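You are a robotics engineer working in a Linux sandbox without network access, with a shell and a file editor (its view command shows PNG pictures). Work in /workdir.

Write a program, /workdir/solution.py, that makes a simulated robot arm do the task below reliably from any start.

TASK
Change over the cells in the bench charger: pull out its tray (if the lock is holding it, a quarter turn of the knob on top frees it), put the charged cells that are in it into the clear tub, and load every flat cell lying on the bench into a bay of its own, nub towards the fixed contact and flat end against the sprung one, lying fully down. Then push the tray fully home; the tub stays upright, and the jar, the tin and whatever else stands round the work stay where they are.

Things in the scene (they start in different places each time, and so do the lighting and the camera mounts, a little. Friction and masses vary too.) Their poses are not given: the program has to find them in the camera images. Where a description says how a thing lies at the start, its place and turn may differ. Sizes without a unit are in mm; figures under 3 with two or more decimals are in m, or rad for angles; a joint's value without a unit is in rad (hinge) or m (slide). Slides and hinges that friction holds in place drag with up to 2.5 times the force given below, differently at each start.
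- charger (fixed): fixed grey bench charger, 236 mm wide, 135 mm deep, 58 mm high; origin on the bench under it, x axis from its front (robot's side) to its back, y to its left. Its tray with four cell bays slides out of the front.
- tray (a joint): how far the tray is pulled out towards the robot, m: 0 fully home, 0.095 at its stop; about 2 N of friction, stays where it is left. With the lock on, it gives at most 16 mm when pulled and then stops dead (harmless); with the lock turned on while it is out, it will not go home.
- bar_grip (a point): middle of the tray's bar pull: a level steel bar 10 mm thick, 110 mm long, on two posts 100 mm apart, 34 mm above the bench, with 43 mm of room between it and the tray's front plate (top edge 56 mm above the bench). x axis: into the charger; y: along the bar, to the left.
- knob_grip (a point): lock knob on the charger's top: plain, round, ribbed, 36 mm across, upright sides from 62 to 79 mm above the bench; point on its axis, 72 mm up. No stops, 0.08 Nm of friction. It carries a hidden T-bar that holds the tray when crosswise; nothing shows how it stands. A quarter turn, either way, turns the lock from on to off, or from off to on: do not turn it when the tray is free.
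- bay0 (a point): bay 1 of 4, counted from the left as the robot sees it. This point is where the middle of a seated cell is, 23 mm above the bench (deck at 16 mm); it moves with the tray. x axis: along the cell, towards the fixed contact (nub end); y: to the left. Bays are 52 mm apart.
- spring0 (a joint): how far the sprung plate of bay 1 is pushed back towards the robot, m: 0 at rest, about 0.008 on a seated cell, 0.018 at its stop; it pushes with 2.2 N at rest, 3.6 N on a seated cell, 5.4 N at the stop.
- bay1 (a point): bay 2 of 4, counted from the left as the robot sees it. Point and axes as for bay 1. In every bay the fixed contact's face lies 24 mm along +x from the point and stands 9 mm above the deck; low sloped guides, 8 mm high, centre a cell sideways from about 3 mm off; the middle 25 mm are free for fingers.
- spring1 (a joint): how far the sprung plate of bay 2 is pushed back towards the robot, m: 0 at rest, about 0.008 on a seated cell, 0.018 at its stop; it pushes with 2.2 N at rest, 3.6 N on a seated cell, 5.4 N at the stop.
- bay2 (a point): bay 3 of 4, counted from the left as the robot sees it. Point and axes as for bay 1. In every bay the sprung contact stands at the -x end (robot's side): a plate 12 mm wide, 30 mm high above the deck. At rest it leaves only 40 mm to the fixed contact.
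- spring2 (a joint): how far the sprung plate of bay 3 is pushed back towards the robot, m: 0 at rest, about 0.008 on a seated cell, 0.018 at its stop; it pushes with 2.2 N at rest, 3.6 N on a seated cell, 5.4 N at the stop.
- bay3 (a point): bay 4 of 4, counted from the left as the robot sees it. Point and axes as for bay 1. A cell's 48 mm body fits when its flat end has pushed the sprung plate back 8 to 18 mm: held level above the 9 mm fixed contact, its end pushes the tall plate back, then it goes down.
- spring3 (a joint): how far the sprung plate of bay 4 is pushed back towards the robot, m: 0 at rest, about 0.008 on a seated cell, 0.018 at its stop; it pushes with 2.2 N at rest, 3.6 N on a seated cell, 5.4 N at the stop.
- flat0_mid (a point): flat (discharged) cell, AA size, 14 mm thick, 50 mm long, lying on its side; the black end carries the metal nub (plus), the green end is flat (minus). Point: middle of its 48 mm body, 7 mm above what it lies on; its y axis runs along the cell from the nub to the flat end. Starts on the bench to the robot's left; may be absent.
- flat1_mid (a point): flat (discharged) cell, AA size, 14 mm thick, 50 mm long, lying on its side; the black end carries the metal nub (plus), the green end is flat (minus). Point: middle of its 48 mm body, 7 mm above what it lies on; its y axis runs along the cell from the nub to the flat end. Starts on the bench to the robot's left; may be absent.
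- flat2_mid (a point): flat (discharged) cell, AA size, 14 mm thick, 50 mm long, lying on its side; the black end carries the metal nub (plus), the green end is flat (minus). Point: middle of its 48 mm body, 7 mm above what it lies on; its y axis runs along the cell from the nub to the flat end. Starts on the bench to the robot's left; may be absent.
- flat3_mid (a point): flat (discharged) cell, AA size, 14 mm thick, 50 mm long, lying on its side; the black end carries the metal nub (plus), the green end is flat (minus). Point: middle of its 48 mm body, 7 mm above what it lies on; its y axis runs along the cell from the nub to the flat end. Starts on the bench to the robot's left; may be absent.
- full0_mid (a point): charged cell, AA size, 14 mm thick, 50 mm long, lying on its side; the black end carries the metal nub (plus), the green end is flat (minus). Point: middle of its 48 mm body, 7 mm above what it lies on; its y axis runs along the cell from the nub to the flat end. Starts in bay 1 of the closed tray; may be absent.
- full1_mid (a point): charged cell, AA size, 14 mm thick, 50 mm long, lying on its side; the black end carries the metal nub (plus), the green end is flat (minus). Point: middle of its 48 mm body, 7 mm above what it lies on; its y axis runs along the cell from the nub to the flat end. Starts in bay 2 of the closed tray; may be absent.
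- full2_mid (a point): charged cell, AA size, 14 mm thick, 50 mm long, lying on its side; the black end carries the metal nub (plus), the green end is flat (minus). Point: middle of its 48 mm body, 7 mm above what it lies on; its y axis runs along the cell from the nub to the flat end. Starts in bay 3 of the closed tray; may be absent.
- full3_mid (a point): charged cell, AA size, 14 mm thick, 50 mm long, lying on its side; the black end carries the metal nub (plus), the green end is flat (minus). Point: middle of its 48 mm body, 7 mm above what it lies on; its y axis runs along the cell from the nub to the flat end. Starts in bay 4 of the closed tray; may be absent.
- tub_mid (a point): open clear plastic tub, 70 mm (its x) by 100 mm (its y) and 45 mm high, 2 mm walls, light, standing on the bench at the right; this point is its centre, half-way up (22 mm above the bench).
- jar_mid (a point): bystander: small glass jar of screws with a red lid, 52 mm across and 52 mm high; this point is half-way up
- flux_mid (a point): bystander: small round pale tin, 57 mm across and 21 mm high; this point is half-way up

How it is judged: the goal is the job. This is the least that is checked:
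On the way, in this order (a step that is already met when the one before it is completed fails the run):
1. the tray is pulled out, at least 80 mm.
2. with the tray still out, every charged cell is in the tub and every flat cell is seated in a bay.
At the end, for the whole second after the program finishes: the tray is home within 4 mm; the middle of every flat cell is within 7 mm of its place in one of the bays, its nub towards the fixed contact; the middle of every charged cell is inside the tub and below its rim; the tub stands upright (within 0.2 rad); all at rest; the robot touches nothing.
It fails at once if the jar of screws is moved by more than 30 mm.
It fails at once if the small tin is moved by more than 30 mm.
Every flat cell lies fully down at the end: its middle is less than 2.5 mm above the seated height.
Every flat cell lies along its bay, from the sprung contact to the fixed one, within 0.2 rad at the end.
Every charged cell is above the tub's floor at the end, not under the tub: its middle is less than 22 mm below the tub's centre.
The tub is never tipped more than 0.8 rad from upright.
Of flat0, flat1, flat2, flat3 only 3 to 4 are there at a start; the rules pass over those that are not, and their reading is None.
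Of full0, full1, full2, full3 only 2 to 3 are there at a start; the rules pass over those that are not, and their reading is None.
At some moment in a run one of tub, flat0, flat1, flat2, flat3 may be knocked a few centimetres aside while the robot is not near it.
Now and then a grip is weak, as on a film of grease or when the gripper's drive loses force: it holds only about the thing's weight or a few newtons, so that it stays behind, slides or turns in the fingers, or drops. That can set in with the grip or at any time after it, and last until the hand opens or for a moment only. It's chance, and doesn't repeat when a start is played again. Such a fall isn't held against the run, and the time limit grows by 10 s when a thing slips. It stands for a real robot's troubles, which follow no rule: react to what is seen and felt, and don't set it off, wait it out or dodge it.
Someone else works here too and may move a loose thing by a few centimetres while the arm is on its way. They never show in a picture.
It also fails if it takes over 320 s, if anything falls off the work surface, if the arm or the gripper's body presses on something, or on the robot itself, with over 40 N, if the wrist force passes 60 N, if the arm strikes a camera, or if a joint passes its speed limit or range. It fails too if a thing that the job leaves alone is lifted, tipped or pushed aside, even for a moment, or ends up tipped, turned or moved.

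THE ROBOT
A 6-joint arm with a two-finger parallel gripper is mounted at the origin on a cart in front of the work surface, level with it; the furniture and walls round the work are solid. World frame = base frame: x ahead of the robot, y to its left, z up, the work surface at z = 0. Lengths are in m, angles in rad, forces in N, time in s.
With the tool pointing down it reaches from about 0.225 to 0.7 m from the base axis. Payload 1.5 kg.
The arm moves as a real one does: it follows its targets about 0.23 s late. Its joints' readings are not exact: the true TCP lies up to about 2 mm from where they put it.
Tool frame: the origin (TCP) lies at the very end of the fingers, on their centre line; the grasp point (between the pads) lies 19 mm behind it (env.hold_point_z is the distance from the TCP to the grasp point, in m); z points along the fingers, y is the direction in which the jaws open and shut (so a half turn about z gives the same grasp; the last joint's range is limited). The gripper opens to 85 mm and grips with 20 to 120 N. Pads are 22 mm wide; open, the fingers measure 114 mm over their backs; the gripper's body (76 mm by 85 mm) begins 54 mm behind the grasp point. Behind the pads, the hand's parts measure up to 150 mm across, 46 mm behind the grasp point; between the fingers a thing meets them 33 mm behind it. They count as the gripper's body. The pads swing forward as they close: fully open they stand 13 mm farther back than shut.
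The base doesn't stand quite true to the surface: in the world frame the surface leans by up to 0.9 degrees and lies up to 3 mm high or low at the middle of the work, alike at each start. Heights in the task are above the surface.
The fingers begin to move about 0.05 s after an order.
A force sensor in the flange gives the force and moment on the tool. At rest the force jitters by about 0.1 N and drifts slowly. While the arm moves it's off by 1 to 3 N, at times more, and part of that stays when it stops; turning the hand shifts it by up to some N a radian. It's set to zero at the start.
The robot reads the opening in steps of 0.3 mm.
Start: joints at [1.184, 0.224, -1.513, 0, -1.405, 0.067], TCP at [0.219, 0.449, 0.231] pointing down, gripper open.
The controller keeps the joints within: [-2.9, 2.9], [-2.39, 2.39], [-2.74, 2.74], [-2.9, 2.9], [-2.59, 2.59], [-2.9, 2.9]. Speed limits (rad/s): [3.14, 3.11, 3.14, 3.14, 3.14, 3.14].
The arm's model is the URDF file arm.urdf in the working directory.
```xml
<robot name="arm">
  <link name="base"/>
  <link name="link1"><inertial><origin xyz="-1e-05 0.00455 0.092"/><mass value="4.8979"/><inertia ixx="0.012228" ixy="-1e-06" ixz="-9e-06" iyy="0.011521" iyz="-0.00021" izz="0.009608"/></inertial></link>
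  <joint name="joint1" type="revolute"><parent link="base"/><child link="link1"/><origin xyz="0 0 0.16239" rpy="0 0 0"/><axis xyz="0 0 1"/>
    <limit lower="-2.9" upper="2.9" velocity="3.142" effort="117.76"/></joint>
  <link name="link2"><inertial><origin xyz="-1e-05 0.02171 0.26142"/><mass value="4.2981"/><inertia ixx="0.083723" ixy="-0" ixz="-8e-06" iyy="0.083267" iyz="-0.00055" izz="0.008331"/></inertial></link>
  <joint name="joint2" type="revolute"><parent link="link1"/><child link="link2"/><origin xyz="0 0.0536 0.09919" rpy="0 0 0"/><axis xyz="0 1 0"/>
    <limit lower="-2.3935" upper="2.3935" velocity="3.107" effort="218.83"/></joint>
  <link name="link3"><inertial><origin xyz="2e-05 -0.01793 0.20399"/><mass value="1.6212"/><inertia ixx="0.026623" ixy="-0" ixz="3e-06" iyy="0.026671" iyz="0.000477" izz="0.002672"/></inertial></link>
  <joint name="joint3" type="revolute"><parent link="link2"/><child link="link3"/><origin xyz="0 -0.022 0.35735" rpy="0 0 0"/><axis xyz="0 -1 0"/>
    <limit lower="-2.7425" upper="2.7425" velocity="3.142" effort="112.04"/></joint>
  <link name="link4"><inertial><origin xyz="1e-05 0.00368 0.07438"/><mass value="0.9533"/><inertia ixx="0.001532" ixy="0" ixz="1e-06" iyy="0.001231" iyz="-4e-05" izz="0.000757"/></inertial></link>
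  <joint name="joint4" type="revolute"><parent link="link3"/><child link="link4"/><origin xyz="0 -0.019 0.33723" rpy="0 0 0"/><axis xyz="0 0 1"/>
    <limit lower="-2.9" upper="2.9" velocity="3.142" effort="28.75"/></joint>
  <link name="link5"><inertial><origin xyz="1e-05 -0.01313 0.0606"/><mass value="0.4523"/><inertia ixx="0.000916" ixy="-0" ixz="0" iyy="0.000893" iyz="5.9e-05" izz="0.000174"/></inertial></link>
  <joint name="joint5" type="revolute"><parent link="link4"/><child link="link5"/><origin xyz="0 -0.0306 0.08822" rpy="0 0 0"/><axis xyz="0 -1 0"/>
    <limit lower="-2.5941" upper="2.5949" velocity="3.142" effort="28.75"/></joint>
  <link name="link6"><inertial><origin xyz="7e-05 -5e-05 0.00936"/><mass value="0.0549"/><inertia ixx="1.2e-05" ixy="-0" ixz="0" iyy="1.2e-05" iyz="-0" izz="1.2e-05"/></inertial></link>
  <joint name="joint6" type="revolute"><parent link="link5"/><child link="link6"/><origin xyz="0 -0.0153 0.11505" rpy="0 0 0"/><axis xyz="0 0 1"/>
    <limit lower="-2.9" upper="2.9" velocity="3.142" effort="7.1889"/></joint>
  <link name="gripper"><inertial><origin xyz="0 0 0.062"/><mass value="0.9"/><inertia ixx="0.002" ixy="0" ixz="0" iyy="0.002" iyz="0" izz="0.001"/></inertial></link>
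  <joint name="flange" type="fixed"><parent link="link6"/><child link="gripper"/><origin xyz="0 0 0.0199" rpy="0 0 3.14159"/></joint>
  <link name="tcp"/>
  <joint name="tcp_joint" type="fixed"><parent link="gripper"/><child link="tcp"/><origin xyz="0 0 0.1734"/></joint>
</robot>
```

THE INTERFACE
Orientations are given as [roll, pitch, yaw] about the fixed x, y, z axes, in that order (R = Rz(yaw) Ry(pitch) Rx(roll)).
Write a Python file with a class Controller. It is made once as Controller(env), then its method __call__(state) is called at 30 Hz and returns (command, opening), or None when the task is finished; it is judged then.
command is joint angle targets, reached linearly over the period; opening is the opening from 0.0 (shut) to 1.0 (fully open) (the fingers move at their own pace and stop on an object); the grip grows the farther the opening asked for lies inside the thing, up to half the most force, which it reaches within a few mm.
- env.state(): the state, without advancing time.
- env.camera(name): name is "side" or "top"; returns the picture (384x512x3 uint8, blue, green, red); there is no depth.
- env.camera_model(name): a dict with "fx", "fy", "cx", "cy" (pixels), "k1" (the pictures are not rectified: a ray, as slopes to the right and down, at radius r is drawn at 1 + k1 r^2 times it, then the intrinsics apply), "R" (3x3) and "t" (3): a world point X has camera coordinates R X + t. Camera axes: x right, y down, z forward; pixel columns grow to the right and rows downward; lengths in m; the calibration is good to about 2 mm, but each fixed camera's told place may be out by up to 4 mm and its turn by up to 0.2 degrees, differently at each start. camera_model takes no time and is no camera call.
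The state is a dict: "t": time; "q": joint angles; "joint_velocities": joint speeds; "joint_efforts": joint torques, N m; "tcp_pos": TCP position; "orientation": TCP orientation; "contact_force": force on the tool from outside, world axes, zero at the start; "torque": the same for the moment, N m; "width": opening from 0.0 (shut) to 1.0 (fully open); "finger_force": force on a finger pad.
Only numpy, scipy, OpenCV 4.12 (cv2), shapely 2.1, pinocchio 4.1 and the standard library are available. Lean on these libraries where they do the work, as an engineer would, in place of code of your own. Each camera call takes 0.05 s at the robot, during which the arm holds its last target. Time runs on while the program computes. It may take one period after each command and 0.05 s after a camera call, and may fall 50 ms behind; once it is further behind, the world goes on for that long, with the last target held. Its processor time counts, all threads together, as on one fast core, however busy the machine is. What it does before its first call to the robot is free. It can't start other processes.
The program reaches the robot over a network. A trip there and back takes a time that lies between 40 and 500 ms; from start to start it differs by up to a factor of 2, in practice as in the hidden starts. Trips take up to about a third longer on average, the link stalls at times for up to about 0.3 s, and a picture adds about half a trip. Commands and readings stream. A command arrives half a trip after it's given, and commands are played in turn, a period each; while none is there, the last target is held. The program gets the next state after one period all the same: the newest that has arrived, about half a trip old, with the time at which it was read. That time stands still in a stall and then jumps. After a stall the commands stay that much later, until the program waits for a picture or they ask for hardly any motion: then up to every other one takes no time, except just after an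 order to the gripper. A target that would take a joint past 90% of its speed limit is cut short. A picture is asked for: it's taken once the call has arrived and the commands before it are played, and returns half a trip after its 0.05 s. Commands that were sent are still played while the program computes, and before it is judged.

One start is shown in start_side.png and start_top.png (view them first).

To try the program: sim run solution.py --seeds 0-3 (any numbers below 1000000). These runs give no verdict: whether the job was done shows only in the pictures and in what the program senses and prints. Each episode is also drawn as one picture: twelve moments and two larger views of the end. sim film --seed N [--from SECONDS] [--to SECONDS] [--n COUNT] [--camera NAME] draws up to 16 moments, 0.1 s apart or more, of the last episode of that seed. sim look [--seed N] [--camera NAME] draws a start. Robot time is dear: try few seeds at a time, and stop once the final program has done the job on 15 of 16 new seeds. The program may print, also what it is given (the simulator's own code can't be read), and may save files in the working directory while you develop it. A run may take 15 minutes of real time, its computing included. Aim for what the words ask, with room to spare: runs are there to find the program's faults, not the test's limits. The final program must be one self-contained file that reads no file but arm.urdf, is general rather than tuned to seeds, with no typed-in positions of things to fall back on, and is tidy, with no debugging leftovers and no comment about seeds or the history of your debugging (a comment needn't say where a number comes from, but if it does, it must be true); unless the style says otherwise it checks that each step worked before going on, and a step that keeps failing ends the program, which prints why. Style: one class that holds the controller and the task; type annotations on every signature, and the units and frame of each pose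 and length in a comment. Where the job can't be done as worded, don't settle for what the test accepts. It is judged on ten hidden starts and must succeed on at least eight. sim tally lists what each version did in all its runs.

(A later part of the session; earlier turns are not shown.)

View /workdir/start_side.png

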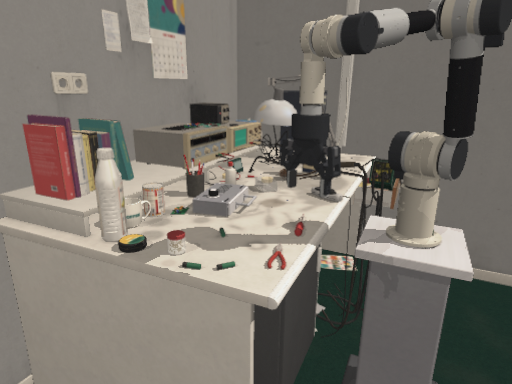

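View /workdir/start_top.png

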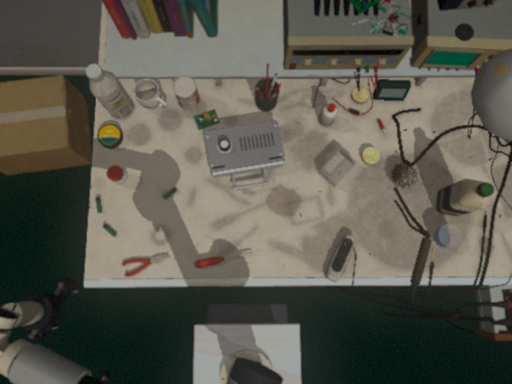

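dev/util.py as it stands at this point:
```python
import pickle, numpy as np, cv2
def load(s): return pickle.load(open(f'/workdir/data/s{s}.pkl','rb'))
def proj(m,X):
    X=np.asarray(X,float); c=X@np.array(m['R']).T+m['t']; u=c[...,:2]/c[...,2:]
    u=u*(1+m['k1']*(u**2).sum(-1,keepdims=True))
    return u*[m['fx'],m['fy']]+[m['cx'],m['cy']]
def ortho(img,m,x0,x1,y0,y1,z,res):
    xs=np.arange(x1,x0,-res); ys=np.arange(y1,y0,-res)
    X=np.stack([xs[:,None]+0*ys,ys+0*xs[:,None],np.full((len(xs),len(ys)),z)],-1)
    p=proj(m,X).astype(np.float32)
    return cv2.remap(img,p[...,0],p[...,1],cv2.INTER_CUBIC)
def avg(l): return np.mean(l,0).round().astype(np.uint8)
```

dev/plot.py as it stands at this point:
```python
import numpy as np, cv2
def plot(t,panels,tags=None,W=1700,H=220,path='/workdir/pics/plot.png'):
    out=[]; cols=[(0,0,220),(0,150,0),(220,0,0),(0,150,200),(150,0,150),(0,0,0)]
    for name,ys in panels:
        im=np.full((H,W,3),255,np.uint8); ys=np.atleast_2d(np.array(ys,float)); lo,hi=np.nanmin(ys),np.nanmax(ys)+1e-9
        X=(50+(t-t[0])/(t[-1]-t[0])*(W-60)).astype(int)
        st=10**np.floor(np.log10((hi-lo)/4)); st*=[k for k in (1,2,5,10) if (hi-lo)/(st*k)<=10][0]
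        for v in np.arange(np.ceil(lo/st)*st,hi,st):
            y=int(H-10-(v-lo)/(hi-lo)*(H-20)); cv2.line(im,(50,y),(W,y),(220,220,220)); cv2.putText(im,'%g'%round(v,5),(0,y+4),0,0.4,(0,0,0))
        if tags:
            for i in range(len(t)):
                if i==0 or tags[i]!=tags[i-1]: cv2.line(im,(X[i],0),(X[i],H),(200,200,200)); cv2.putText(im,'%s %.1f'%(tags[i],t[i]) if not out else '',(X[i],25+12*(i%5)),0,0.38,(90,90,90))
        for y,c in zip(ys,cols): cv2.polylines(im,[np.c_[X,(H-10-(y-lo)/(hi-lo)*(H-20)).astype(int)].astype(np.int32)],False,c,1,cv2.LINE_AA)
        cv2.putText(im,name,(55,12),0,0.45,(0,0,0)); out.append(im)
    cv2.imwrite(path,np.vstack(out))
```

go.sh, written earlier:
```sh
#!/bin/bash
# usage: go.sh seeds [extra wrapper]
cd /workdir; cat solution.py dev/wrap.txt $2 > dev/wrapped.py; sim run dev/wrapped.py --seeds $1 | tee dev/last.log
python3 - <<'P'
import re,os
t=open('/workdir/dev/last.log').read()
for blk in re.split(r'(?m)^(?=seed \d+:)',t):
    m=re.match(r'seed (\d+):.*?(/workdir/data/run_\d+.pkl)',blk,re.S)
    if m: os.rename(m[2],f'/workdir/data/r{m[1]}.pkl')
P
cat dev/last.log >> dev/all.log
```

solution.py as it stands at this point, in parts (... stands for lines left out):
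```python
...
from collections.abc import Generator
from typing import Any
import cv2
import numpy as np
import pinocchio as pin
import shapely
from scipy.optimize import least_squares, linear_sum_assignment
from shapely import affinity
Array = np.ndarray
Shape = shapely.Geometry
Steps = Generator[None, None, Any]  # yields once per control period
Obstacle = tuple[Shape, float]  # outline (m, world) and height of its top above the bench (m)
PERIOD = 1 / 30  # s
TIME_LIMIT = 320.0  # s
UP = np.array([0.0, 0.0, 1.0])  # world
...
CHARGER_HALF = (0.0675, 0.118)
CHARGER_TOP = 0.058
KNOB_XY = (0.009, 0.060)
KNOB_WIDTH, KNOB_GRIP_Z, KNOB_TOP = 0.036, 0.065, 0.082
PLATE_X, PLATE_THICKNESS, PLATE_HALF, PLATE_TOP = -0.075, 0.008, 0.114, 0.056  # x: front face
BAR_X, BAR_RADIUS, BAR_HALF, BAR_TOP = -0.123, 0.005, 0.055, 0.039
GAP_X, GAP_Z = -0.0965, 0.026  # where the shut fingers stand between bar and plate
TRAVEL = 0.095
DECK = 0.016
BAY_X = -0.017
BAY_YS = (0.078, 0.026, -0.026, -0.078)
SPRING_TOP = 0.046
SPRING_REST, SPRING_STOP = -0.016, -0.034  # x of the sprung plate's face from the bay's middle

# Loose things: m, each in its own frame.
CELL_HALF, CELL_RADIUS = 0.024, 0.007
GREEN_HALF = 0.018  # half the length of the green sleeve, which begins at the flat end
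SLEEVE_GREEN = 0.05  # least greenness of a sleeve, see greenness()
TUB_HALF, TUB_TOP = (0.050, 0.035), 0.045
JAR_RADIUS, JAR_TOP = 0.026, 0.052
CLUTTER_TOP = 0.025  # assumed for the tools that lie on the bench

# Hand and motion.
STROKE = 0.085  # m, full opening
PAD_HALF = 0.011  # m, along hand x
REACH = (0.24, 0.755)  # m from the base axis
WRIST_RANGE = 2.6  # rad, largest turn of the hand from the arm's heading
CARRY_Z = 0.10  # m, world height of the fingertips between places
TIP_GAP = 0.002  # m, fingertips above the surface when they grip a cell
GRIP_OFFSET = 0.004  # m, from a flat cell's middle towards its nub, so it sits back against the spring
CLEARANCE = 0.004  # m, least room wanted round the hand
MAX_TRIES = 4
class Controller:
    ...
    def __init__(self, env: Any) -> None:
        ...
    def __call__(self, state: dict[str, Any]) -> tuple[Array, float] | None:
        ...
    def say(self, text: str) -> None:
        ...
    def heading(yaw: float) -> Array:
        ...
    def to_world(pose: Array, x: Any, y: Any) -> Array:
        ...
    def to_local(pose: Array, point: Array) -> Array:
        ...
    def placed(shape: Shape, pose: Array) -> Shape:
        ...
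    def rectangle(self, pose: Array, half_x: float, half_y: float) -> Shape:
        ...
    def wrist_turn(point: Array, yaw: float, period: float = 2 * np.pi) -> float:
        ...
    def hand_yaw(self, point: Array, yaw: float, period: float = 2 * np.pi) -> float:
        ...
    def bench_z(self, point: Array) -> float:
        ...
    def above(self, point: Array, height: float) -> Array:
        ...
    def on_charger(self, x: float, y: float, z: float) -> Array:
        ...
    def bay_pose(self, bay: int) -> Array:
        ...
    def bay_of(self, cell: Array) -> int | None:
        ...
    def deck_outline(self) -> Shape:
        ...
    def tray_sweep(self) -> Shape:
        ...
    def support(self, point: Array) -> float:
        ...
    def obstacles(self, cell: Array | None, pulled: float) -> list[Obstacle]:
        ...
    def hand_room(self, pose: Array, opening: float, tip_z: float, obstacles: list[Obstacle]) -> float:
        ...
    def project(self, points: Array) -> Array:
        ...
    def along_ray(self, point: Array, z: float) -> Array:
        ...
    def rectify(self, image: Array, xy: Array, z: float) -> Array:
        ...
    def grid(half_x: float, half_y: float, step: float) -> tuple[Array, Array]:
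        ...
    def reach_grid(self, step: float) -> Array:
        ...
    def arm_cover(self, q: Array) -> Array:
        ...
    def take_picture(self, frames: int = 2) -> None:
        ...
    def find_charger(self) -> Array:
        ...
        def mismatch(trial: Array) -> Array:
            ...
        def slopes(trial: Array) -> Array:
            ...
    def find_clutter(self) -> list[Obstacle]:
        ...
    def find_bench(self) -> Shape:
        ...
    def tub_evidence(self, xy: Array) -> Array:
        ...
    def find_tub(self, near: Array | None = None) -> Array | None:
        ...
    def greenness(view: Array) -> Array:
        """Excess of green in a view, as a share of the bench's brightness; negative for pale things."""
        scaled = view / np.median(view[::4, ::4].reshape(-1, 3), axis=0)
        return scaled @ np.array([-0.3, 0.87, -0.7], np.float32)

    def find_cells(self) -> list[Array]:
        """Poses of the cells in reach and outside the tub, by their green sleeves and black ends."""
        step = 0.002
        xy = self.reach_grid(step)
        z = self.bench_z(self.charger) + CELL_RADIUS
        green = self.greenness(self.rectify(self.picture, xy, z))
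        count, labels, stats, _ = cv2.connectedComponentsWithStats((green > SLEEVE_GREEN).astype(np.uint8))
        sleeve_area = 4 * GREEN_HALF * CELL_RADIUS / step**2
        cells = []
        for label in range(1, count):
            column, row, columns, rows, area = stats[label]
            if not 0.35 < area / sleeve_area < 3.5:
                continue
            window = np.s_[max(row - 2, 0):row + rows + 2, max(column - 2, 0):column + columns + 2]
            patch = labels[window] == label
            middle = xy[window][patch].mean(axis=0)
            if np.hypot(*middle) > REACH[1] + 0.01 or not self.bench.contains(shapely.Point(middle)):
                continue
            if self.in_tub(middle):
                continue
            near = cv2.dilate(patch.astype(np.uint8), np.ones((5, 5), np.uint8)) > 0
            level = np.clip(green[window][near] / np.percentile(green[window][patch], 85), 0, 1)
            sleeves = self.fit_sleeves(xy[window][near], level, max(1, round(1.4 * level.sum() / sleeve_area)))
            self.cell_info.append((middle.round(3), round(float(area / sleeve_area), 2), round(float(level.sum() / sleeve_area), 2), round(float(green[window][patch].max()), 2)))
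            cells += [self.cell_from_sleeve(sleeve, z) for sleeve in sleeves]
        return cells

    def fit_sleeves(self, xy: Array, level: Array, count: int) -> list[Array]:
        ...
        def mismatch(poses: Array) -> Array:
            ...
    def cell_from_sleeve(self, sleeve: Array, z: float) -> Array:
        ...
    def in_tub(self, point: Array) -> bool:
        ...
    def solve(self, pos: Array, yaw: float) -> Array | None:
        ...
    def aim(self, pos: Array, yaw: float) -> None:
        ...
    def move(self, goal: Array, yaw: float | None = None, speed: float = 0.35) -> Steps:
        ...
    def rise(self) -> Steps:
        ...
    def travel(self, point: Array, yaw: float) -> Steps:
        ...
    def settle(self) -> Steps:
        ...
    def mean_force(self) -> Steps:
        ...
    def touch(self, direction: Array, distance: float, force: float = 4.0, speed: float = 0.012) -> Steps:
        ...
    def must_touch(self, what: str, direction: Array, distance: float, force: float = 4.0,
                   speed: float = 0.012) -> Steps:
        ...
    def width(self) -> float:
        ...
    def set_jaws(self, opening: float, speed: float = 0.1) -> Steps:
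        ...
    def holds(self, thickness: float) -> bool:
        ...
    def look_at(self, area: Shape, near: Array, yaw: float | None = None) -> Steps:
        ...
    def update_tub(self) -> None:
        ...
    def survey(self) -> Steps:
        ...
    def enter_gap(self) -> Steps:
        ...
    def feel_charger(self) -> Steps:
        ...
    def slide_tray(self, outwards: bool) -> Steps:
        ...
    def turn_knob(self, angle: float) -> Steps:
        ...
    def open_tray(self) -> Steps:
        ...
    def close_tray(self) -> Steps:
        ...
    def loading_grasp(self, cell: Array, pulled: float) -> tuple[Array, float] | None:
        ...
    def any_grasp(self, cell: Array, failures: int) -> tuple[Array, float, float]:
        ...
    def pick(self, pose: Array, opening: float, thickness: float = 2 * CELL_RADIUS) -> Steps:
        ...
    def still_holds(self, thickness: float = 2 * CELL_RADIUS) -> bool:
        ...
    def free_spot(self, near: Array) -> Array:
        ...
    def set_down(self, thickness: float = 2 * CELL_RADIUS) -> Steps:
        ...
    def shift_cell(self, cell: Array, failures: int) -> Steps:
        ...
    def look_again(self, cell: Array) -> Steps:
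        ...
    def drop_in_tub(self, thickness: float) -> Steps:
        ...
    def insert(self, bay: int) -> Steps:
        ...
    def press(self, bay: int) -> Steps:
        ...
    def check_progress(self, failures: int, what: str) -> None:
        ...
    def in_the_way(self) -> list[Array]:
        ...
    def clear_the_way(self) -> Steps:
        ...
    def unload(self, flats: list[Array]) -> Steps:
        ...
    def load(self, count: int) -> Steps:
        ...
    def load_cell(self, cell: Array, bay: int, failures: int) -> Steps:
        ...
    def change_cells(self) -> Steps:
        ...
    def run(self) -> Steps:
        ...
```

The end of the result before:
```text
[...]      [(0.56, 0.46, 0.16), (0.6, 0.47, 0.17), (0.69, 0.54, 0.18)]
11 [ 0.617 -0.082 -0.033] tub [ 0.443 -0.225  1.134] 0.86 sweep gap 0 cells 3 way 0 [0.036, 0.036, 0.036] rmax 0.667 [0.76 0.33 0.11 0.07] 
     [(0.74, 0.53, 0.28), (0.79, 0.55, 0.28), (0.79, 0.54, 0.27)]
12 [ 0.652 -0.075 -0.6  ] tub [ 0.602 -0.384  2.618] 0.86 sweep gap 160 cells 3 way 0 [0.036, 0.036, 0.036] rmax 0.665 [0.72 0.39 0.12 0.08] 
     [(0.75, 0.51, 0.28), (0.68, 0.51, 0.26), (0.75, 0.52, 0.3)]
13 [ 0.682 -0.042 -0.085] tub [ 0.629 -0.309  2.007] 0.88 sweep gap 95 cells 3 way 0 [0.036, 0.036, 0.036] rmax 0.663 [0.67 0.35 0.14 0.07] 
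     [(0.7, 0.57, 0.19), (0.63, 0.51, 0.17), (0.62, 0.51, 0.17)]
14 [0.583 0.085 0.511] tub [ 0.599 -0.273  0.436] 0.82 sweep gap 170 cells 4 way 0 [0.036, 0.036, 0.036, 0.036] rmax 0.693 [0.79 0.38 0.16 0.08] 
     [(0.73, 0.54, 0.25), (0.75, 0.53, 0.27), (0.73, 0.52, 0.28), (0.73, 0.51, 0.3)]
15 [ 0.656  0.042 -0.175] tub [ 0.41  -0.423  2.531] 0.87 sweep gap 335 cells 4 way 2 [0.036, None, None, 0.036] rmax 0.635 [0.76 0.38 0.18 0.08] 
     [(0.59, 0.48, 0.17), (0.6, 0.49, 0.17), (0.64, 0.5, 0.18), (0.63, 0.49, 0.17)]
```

```bash
cd /workdir; python3 - <<'E'
s=open('solution.py').read()
s=s.replace("return scaled @ np.array([-0.3, 0.87, -0.7], np.float32)","return scaled @ np.array([-0.3, 1.0, -0.7], np.float32) - 0.5 * np.maximum(scaled[..., 1] - 0.8, 0)")
s=s.replace("SLEEVE_GREEN = 0.05","SLEEVE_GREEN = 0.08")
s=s.replace("round(1.4 * level.sum()","round(1.3 * level.sum()")
open('solution.py','w').write(s)
E
export OMP_NUM_THREADS=1 OPENBLAS_NUM_THREADS=1; python3 dev/offline.py 0 16 | grep '\[(' ; unset OMP_NUM_THREADS OPENBLAS_NUM_THREADS; time dev/go.sh 0 dev/probe.txt
```

```text
     [(0.98, 0.73, 0.36), (0.94, 0.7, 0.36), (0.93, 0.69, 0.34), (0.92, 0.7, 0.33)]
     [(0.86, 0.64, 0.34), (0.9, 0.67, 0.34), (0.98, 0.68, 0.36)]
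     [(0.98, 0.73, 0.37), (0.91, 0.68, 0.33), (0.89, 0.68, 0.32)]
     [(0.9, 0.68, 0.34), (0.93, 0.67, 0.35), (0.94, 0.68, 0.36)]
     [(0.94, 0.7, 0.35), (0.98, 0.72, 0.37), (0.96, 0.7, 0.37), (0.93, 0.69, 0.36)]
     [(1.0, 0.71, 0.36), (1.02, 0.73, 0.34), (0.98, 0.74, 0.33)]
     [(0.94, 0.73, 0.29), (0.9, 0.71, 0.29), (0.89, 0.7, 0.28), (0.87, 0.7, 0.28)]
     [(0.93, 0.66, 0.37), (0.89, 0.66, 0.37), (0.95, 0.69, 0.33)]
     [(1.08, 0.76, 0.37), (1.04, 0.75, 0.34), (1.06, 0.75, 0.37), (1.0, 0.74, 0.34)]
     [(0.94, 0.66, 0.38), (0.9, 0.69, 0.35), (0.94, 0.69, 0.38), (1.05, 0.79, 0.36)]
     [(0.8, 0.65, 0.25), (0.87, 0.68, 0.26), (0.97, 0.76, 0.27)]
     [(0.88, 0.65, 0.37), (0.98, 0.72, 0.37), (0.87, 0.66, 0.35)]
     [(0.91, 0.66, 0.37), (0.87, 0.65, 0.34), (0.97, 0.68, 0.38)]
     [(0.95, 0.76, 0.28), (0.9, 0.73, 0.26), (0.9, 0.71, 0.26)]
     [(0.91, 0.69, 0.33), (0.93, 0.68, 0.36), (0.92, 0.65, 0.37), (0.92, 0.65, 0.39)]
     [(0.87, 0.69, 0.27), (0.85, 0.69, 0.26), (0.86, 0.69, 0.27), (0.9, 0.69, 0.27)]
seed 0: ran (235.27 s, 0.54 s of it while the program computed)
  peaks (forces smoothed over 0.04 s; joint_speed as a share of its limit): {'wrist_N': 36.77, 'joint_speed': 0.52}; upsets: ['flat0 knocked at 55.8 s']
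  printed:
      15.4 s  charger felt [-4.8  1.  -1.9] mm from where it was seen
      15.4 s  4 flat cells on the bench
      22.1 s  tray stops 95.2 mm out
      24.5 s  2 charged cells to go
      45.8 s  1 charged cells to go
      66.2 s  0 charged cells to go
    deck -0.30511419448732946
    guide 0 1 None
    guide 0 -1 [-2.22852919 11.66362131]
    deck -0.16772641246090397
    guide 3 1 None
    guide 3 -1 [-1.8763404  10.28363931]
     107.9 s  0 flat cells seated, 4 to go
     130.4 s  DBG offset 5.9 down 0.3984836732441113
     134.4 s  the cell in bay 4 stands +0.3 mm from the seated height
     137.0 s  1 flat cells seated, 3 to go
     159.4 s  DBG offset 6.9 down 0.3046533758479849
     163.5 s  the cell in bay 3 stands +0.2 mm from the seated height
     165.9 s  2 flat cells seated, 2 to go
     188.2 s  DBG offset 4.4 down 0.3591195083919134
     192.5 s  the cell in bay 2 stands +0.2 mm from the seated height
     194.8 s  3 flat cells seated, 1 to go
     215.3 s  DBG offset 4.3 down 0.1868888916374406
     219.5 s  the cell in bay 1 stands +0.1 mm from the seated height
     221.9 s  4 flat cells seated, 0 to go
     232.4 s  tray stops 0.0 mm out
     232.4 s  done
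    /workdir/data/run_1799218007006.pkl
seed 0 drawn, picture: /workdir/pics/film_18_0.png
1 run

real	11m21.518s
user	0m0.129s
sys	0m0.079s
```

View /workdir/pics/film_18_0.png

```bash
cd /workdir; cat > dev/tl.py <<'E'
import sys; sys.path.insert(0,'/workdir/dev')
from util import *; from plot import plot
import itertools, collections
d=pickle.load(open(f'/workdir/data/r{sys.argv[1]}.pkl','rb')); L=d['log']
if len(sys.argv)>2: L=[l for l in L if float(sys.argv[2])<=l[1]['t']<=float(sys.argv[3])]
t=np.array([l[1]['t'] for l in L]); g=lambda k:np.array([l[1][k] for l in L])
a=d['charger'][2]; R=np.array([[np.cos(a),-np.sin(a),0],[np.sin(a),np.cos(a),0],[0,0,1]]); O=np.r_[d['charger'][:2],0]
F=g('contact_force')@R; P=(g('tcp_pos')-O)@R*1000; C=(np.array([l[2] for l in L])-O)@R*1000
tags=[l[0] for l in L]
if len(sys.argv)==2:
    tot=collections.Counter()
    for i in range(len(t)-1): tot[tags[i]]+=t[i+1]-t[i]
    for k,v in tot.items():
        if v>1: print('%5.1f %s'%(v,k))
    print(np.array(d['bp']).round(4)); print(len(d['pics']))
plot(t,[('F',F.T),('err',np.clip(C-P,-10,10).T),('z',[np.clip(P[:,2],-10,60)]),('w',[np.clip(g('width')*85,0,60),g('finger_force'),[min(l[3]*1000,60) for l in L]])],[x.split('/')[-1] for x in tags],H=300)
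E
python3 dev/tl.py 0; python3 dev/tl.py 0 108 137
```

View /workdir/pics/plot.png

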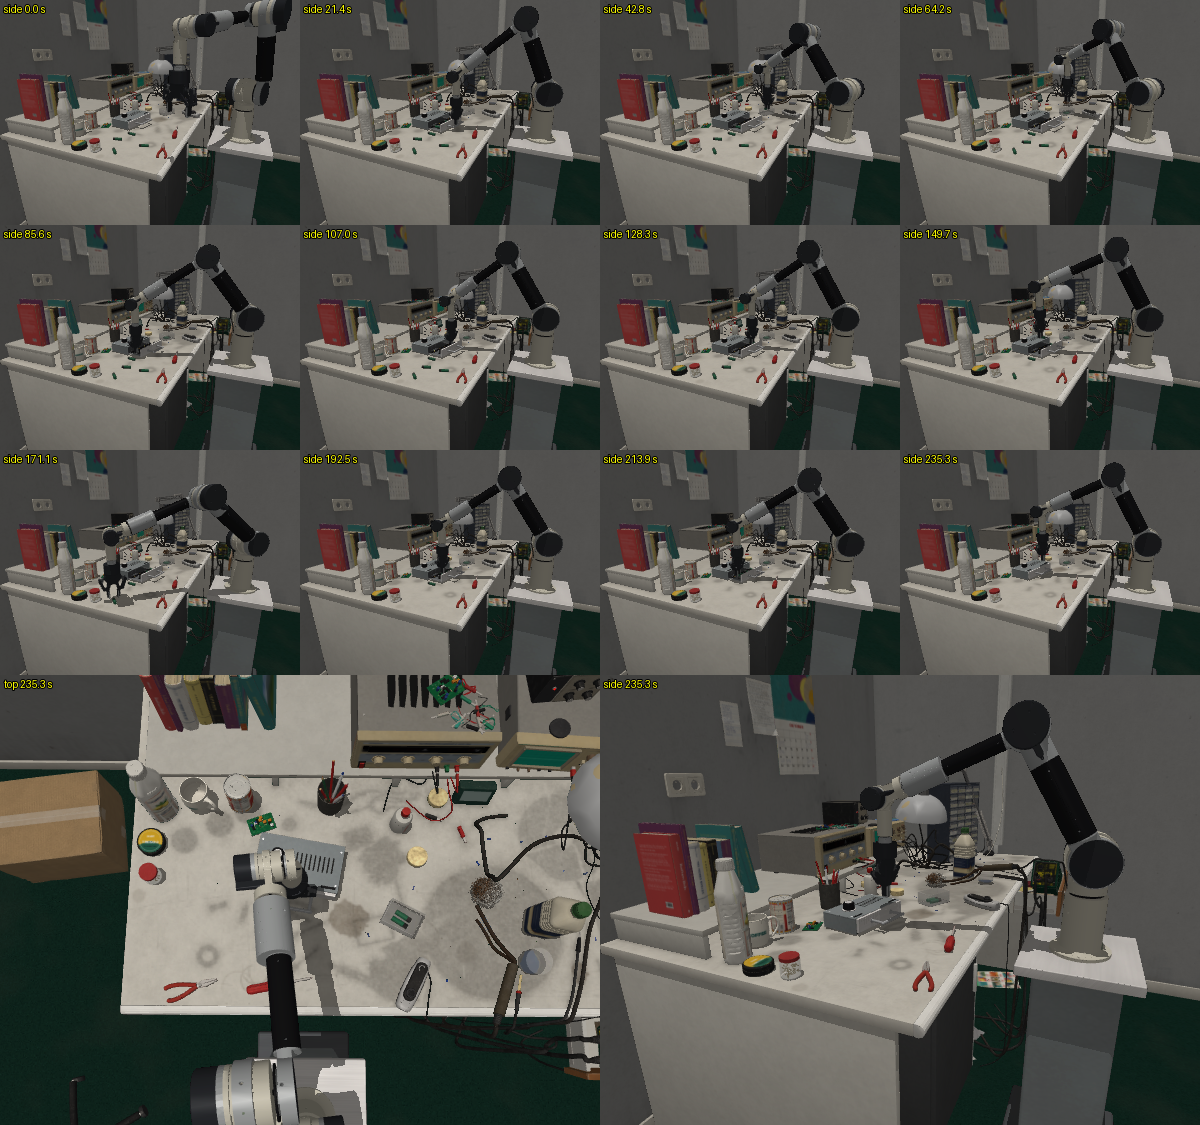

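```text
  3.1 feel_charger/travel/move
  2.4 feel_charger/move
  1.7 feel_charger/must_touch/touch/settle
  5.6 feel_charger/must_touch/touch
  1.4 feel_charger/touch
  5.8 open_tray/slide_tray/must_touch/touch
  1.8 unload/survey/look_at/travel/rise/move
  4.2 unload/survey/look_at/travel/move
  2.2 unload/survey/look_at/settle
  4.2 unload/pick/travel/move
  3.0 unload/pick/move
  1.2 unload/pick/touch/settle
  4.8 unload/pick/touch
  3.0 unload/pick/settle
  1.4 unload/pick/set_jaws
  1.1 unload/pick/rise/move
  3.1 unload/drop_in_tub/look_at/travel/move
  1.6 unload/drop_in_tub/look_at/settle
  4.7 unload/drop_in_tub/travel/move
  1.0 unload/drop_in_tub/move
  1.2 unload/drop_in_tub/touch/settle
  4.5 unload/drop_in_tub/touch
  3.5 load/travel/move
  2.1 load/move
  7.2 load/touch/settle
 27.3 load/touch
  7.6 load/load/load_cell/look_again/look_at/travel/move
  2.6 load/load/load_cell/look_again/look_at/settle
  4.2 load/load/load_cell/pick/travel/move
  6.4 load/load/load_cell/pick/move
  2.9 load/load/load_cell/pick/touch/settle
  8.9 load/load/load_cell/pick/touch
  6.0 load/load/load_cell/pick/settle
  3.1 load/load/load_cell/pick/set_jaws
  2.4 load/load/load_cell/pick/rise/move
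  5.0 load/load/load_cell/insert/travel/move
  3.3 load/load/load_cell/insert/move
  6.9 load/load/load_cell/insert/touch/settle
  1.6 load/load/load_cell/insert/touch/mean_force
 25.9 load/load/load_cell/insert/touch
  3.7 load/load/load_cell/insert/set_jaws
  1.6 load/load/load_cell/insert/press/move
  2.9 load/load/load_cell/insert/press/settle
  1.6 load/load/load_cell/insert/press/set_jaws
  6.1 load/load/load_cell/insert/press/touch
  2.4 load/load/survey/look_at/travel/rise/move
  4.3 load/load/survey/look_at/travel/move
  3.0 load/load/survey/look_at/settle
  1.5 close_tray/enter_gap/travel/move
  1.5 close_tray/enter_gap/touch
  5.9 close_tray/slide_tray/must_touch/touch
[[ 0.5525  0.0419 -0.0019]
 [ 0.5538  0.0154 -0.0015]
 [ 0.5722  0.1177 -0.0015]
 [ 0.4438  0.3057 -0.001 ]
 [ 0.5491  0.3033 -0.0013]
 [ 0.5486  0.4076 -0.0012]
 [ 0.5767  0.1938 -0.0015]]
14
```

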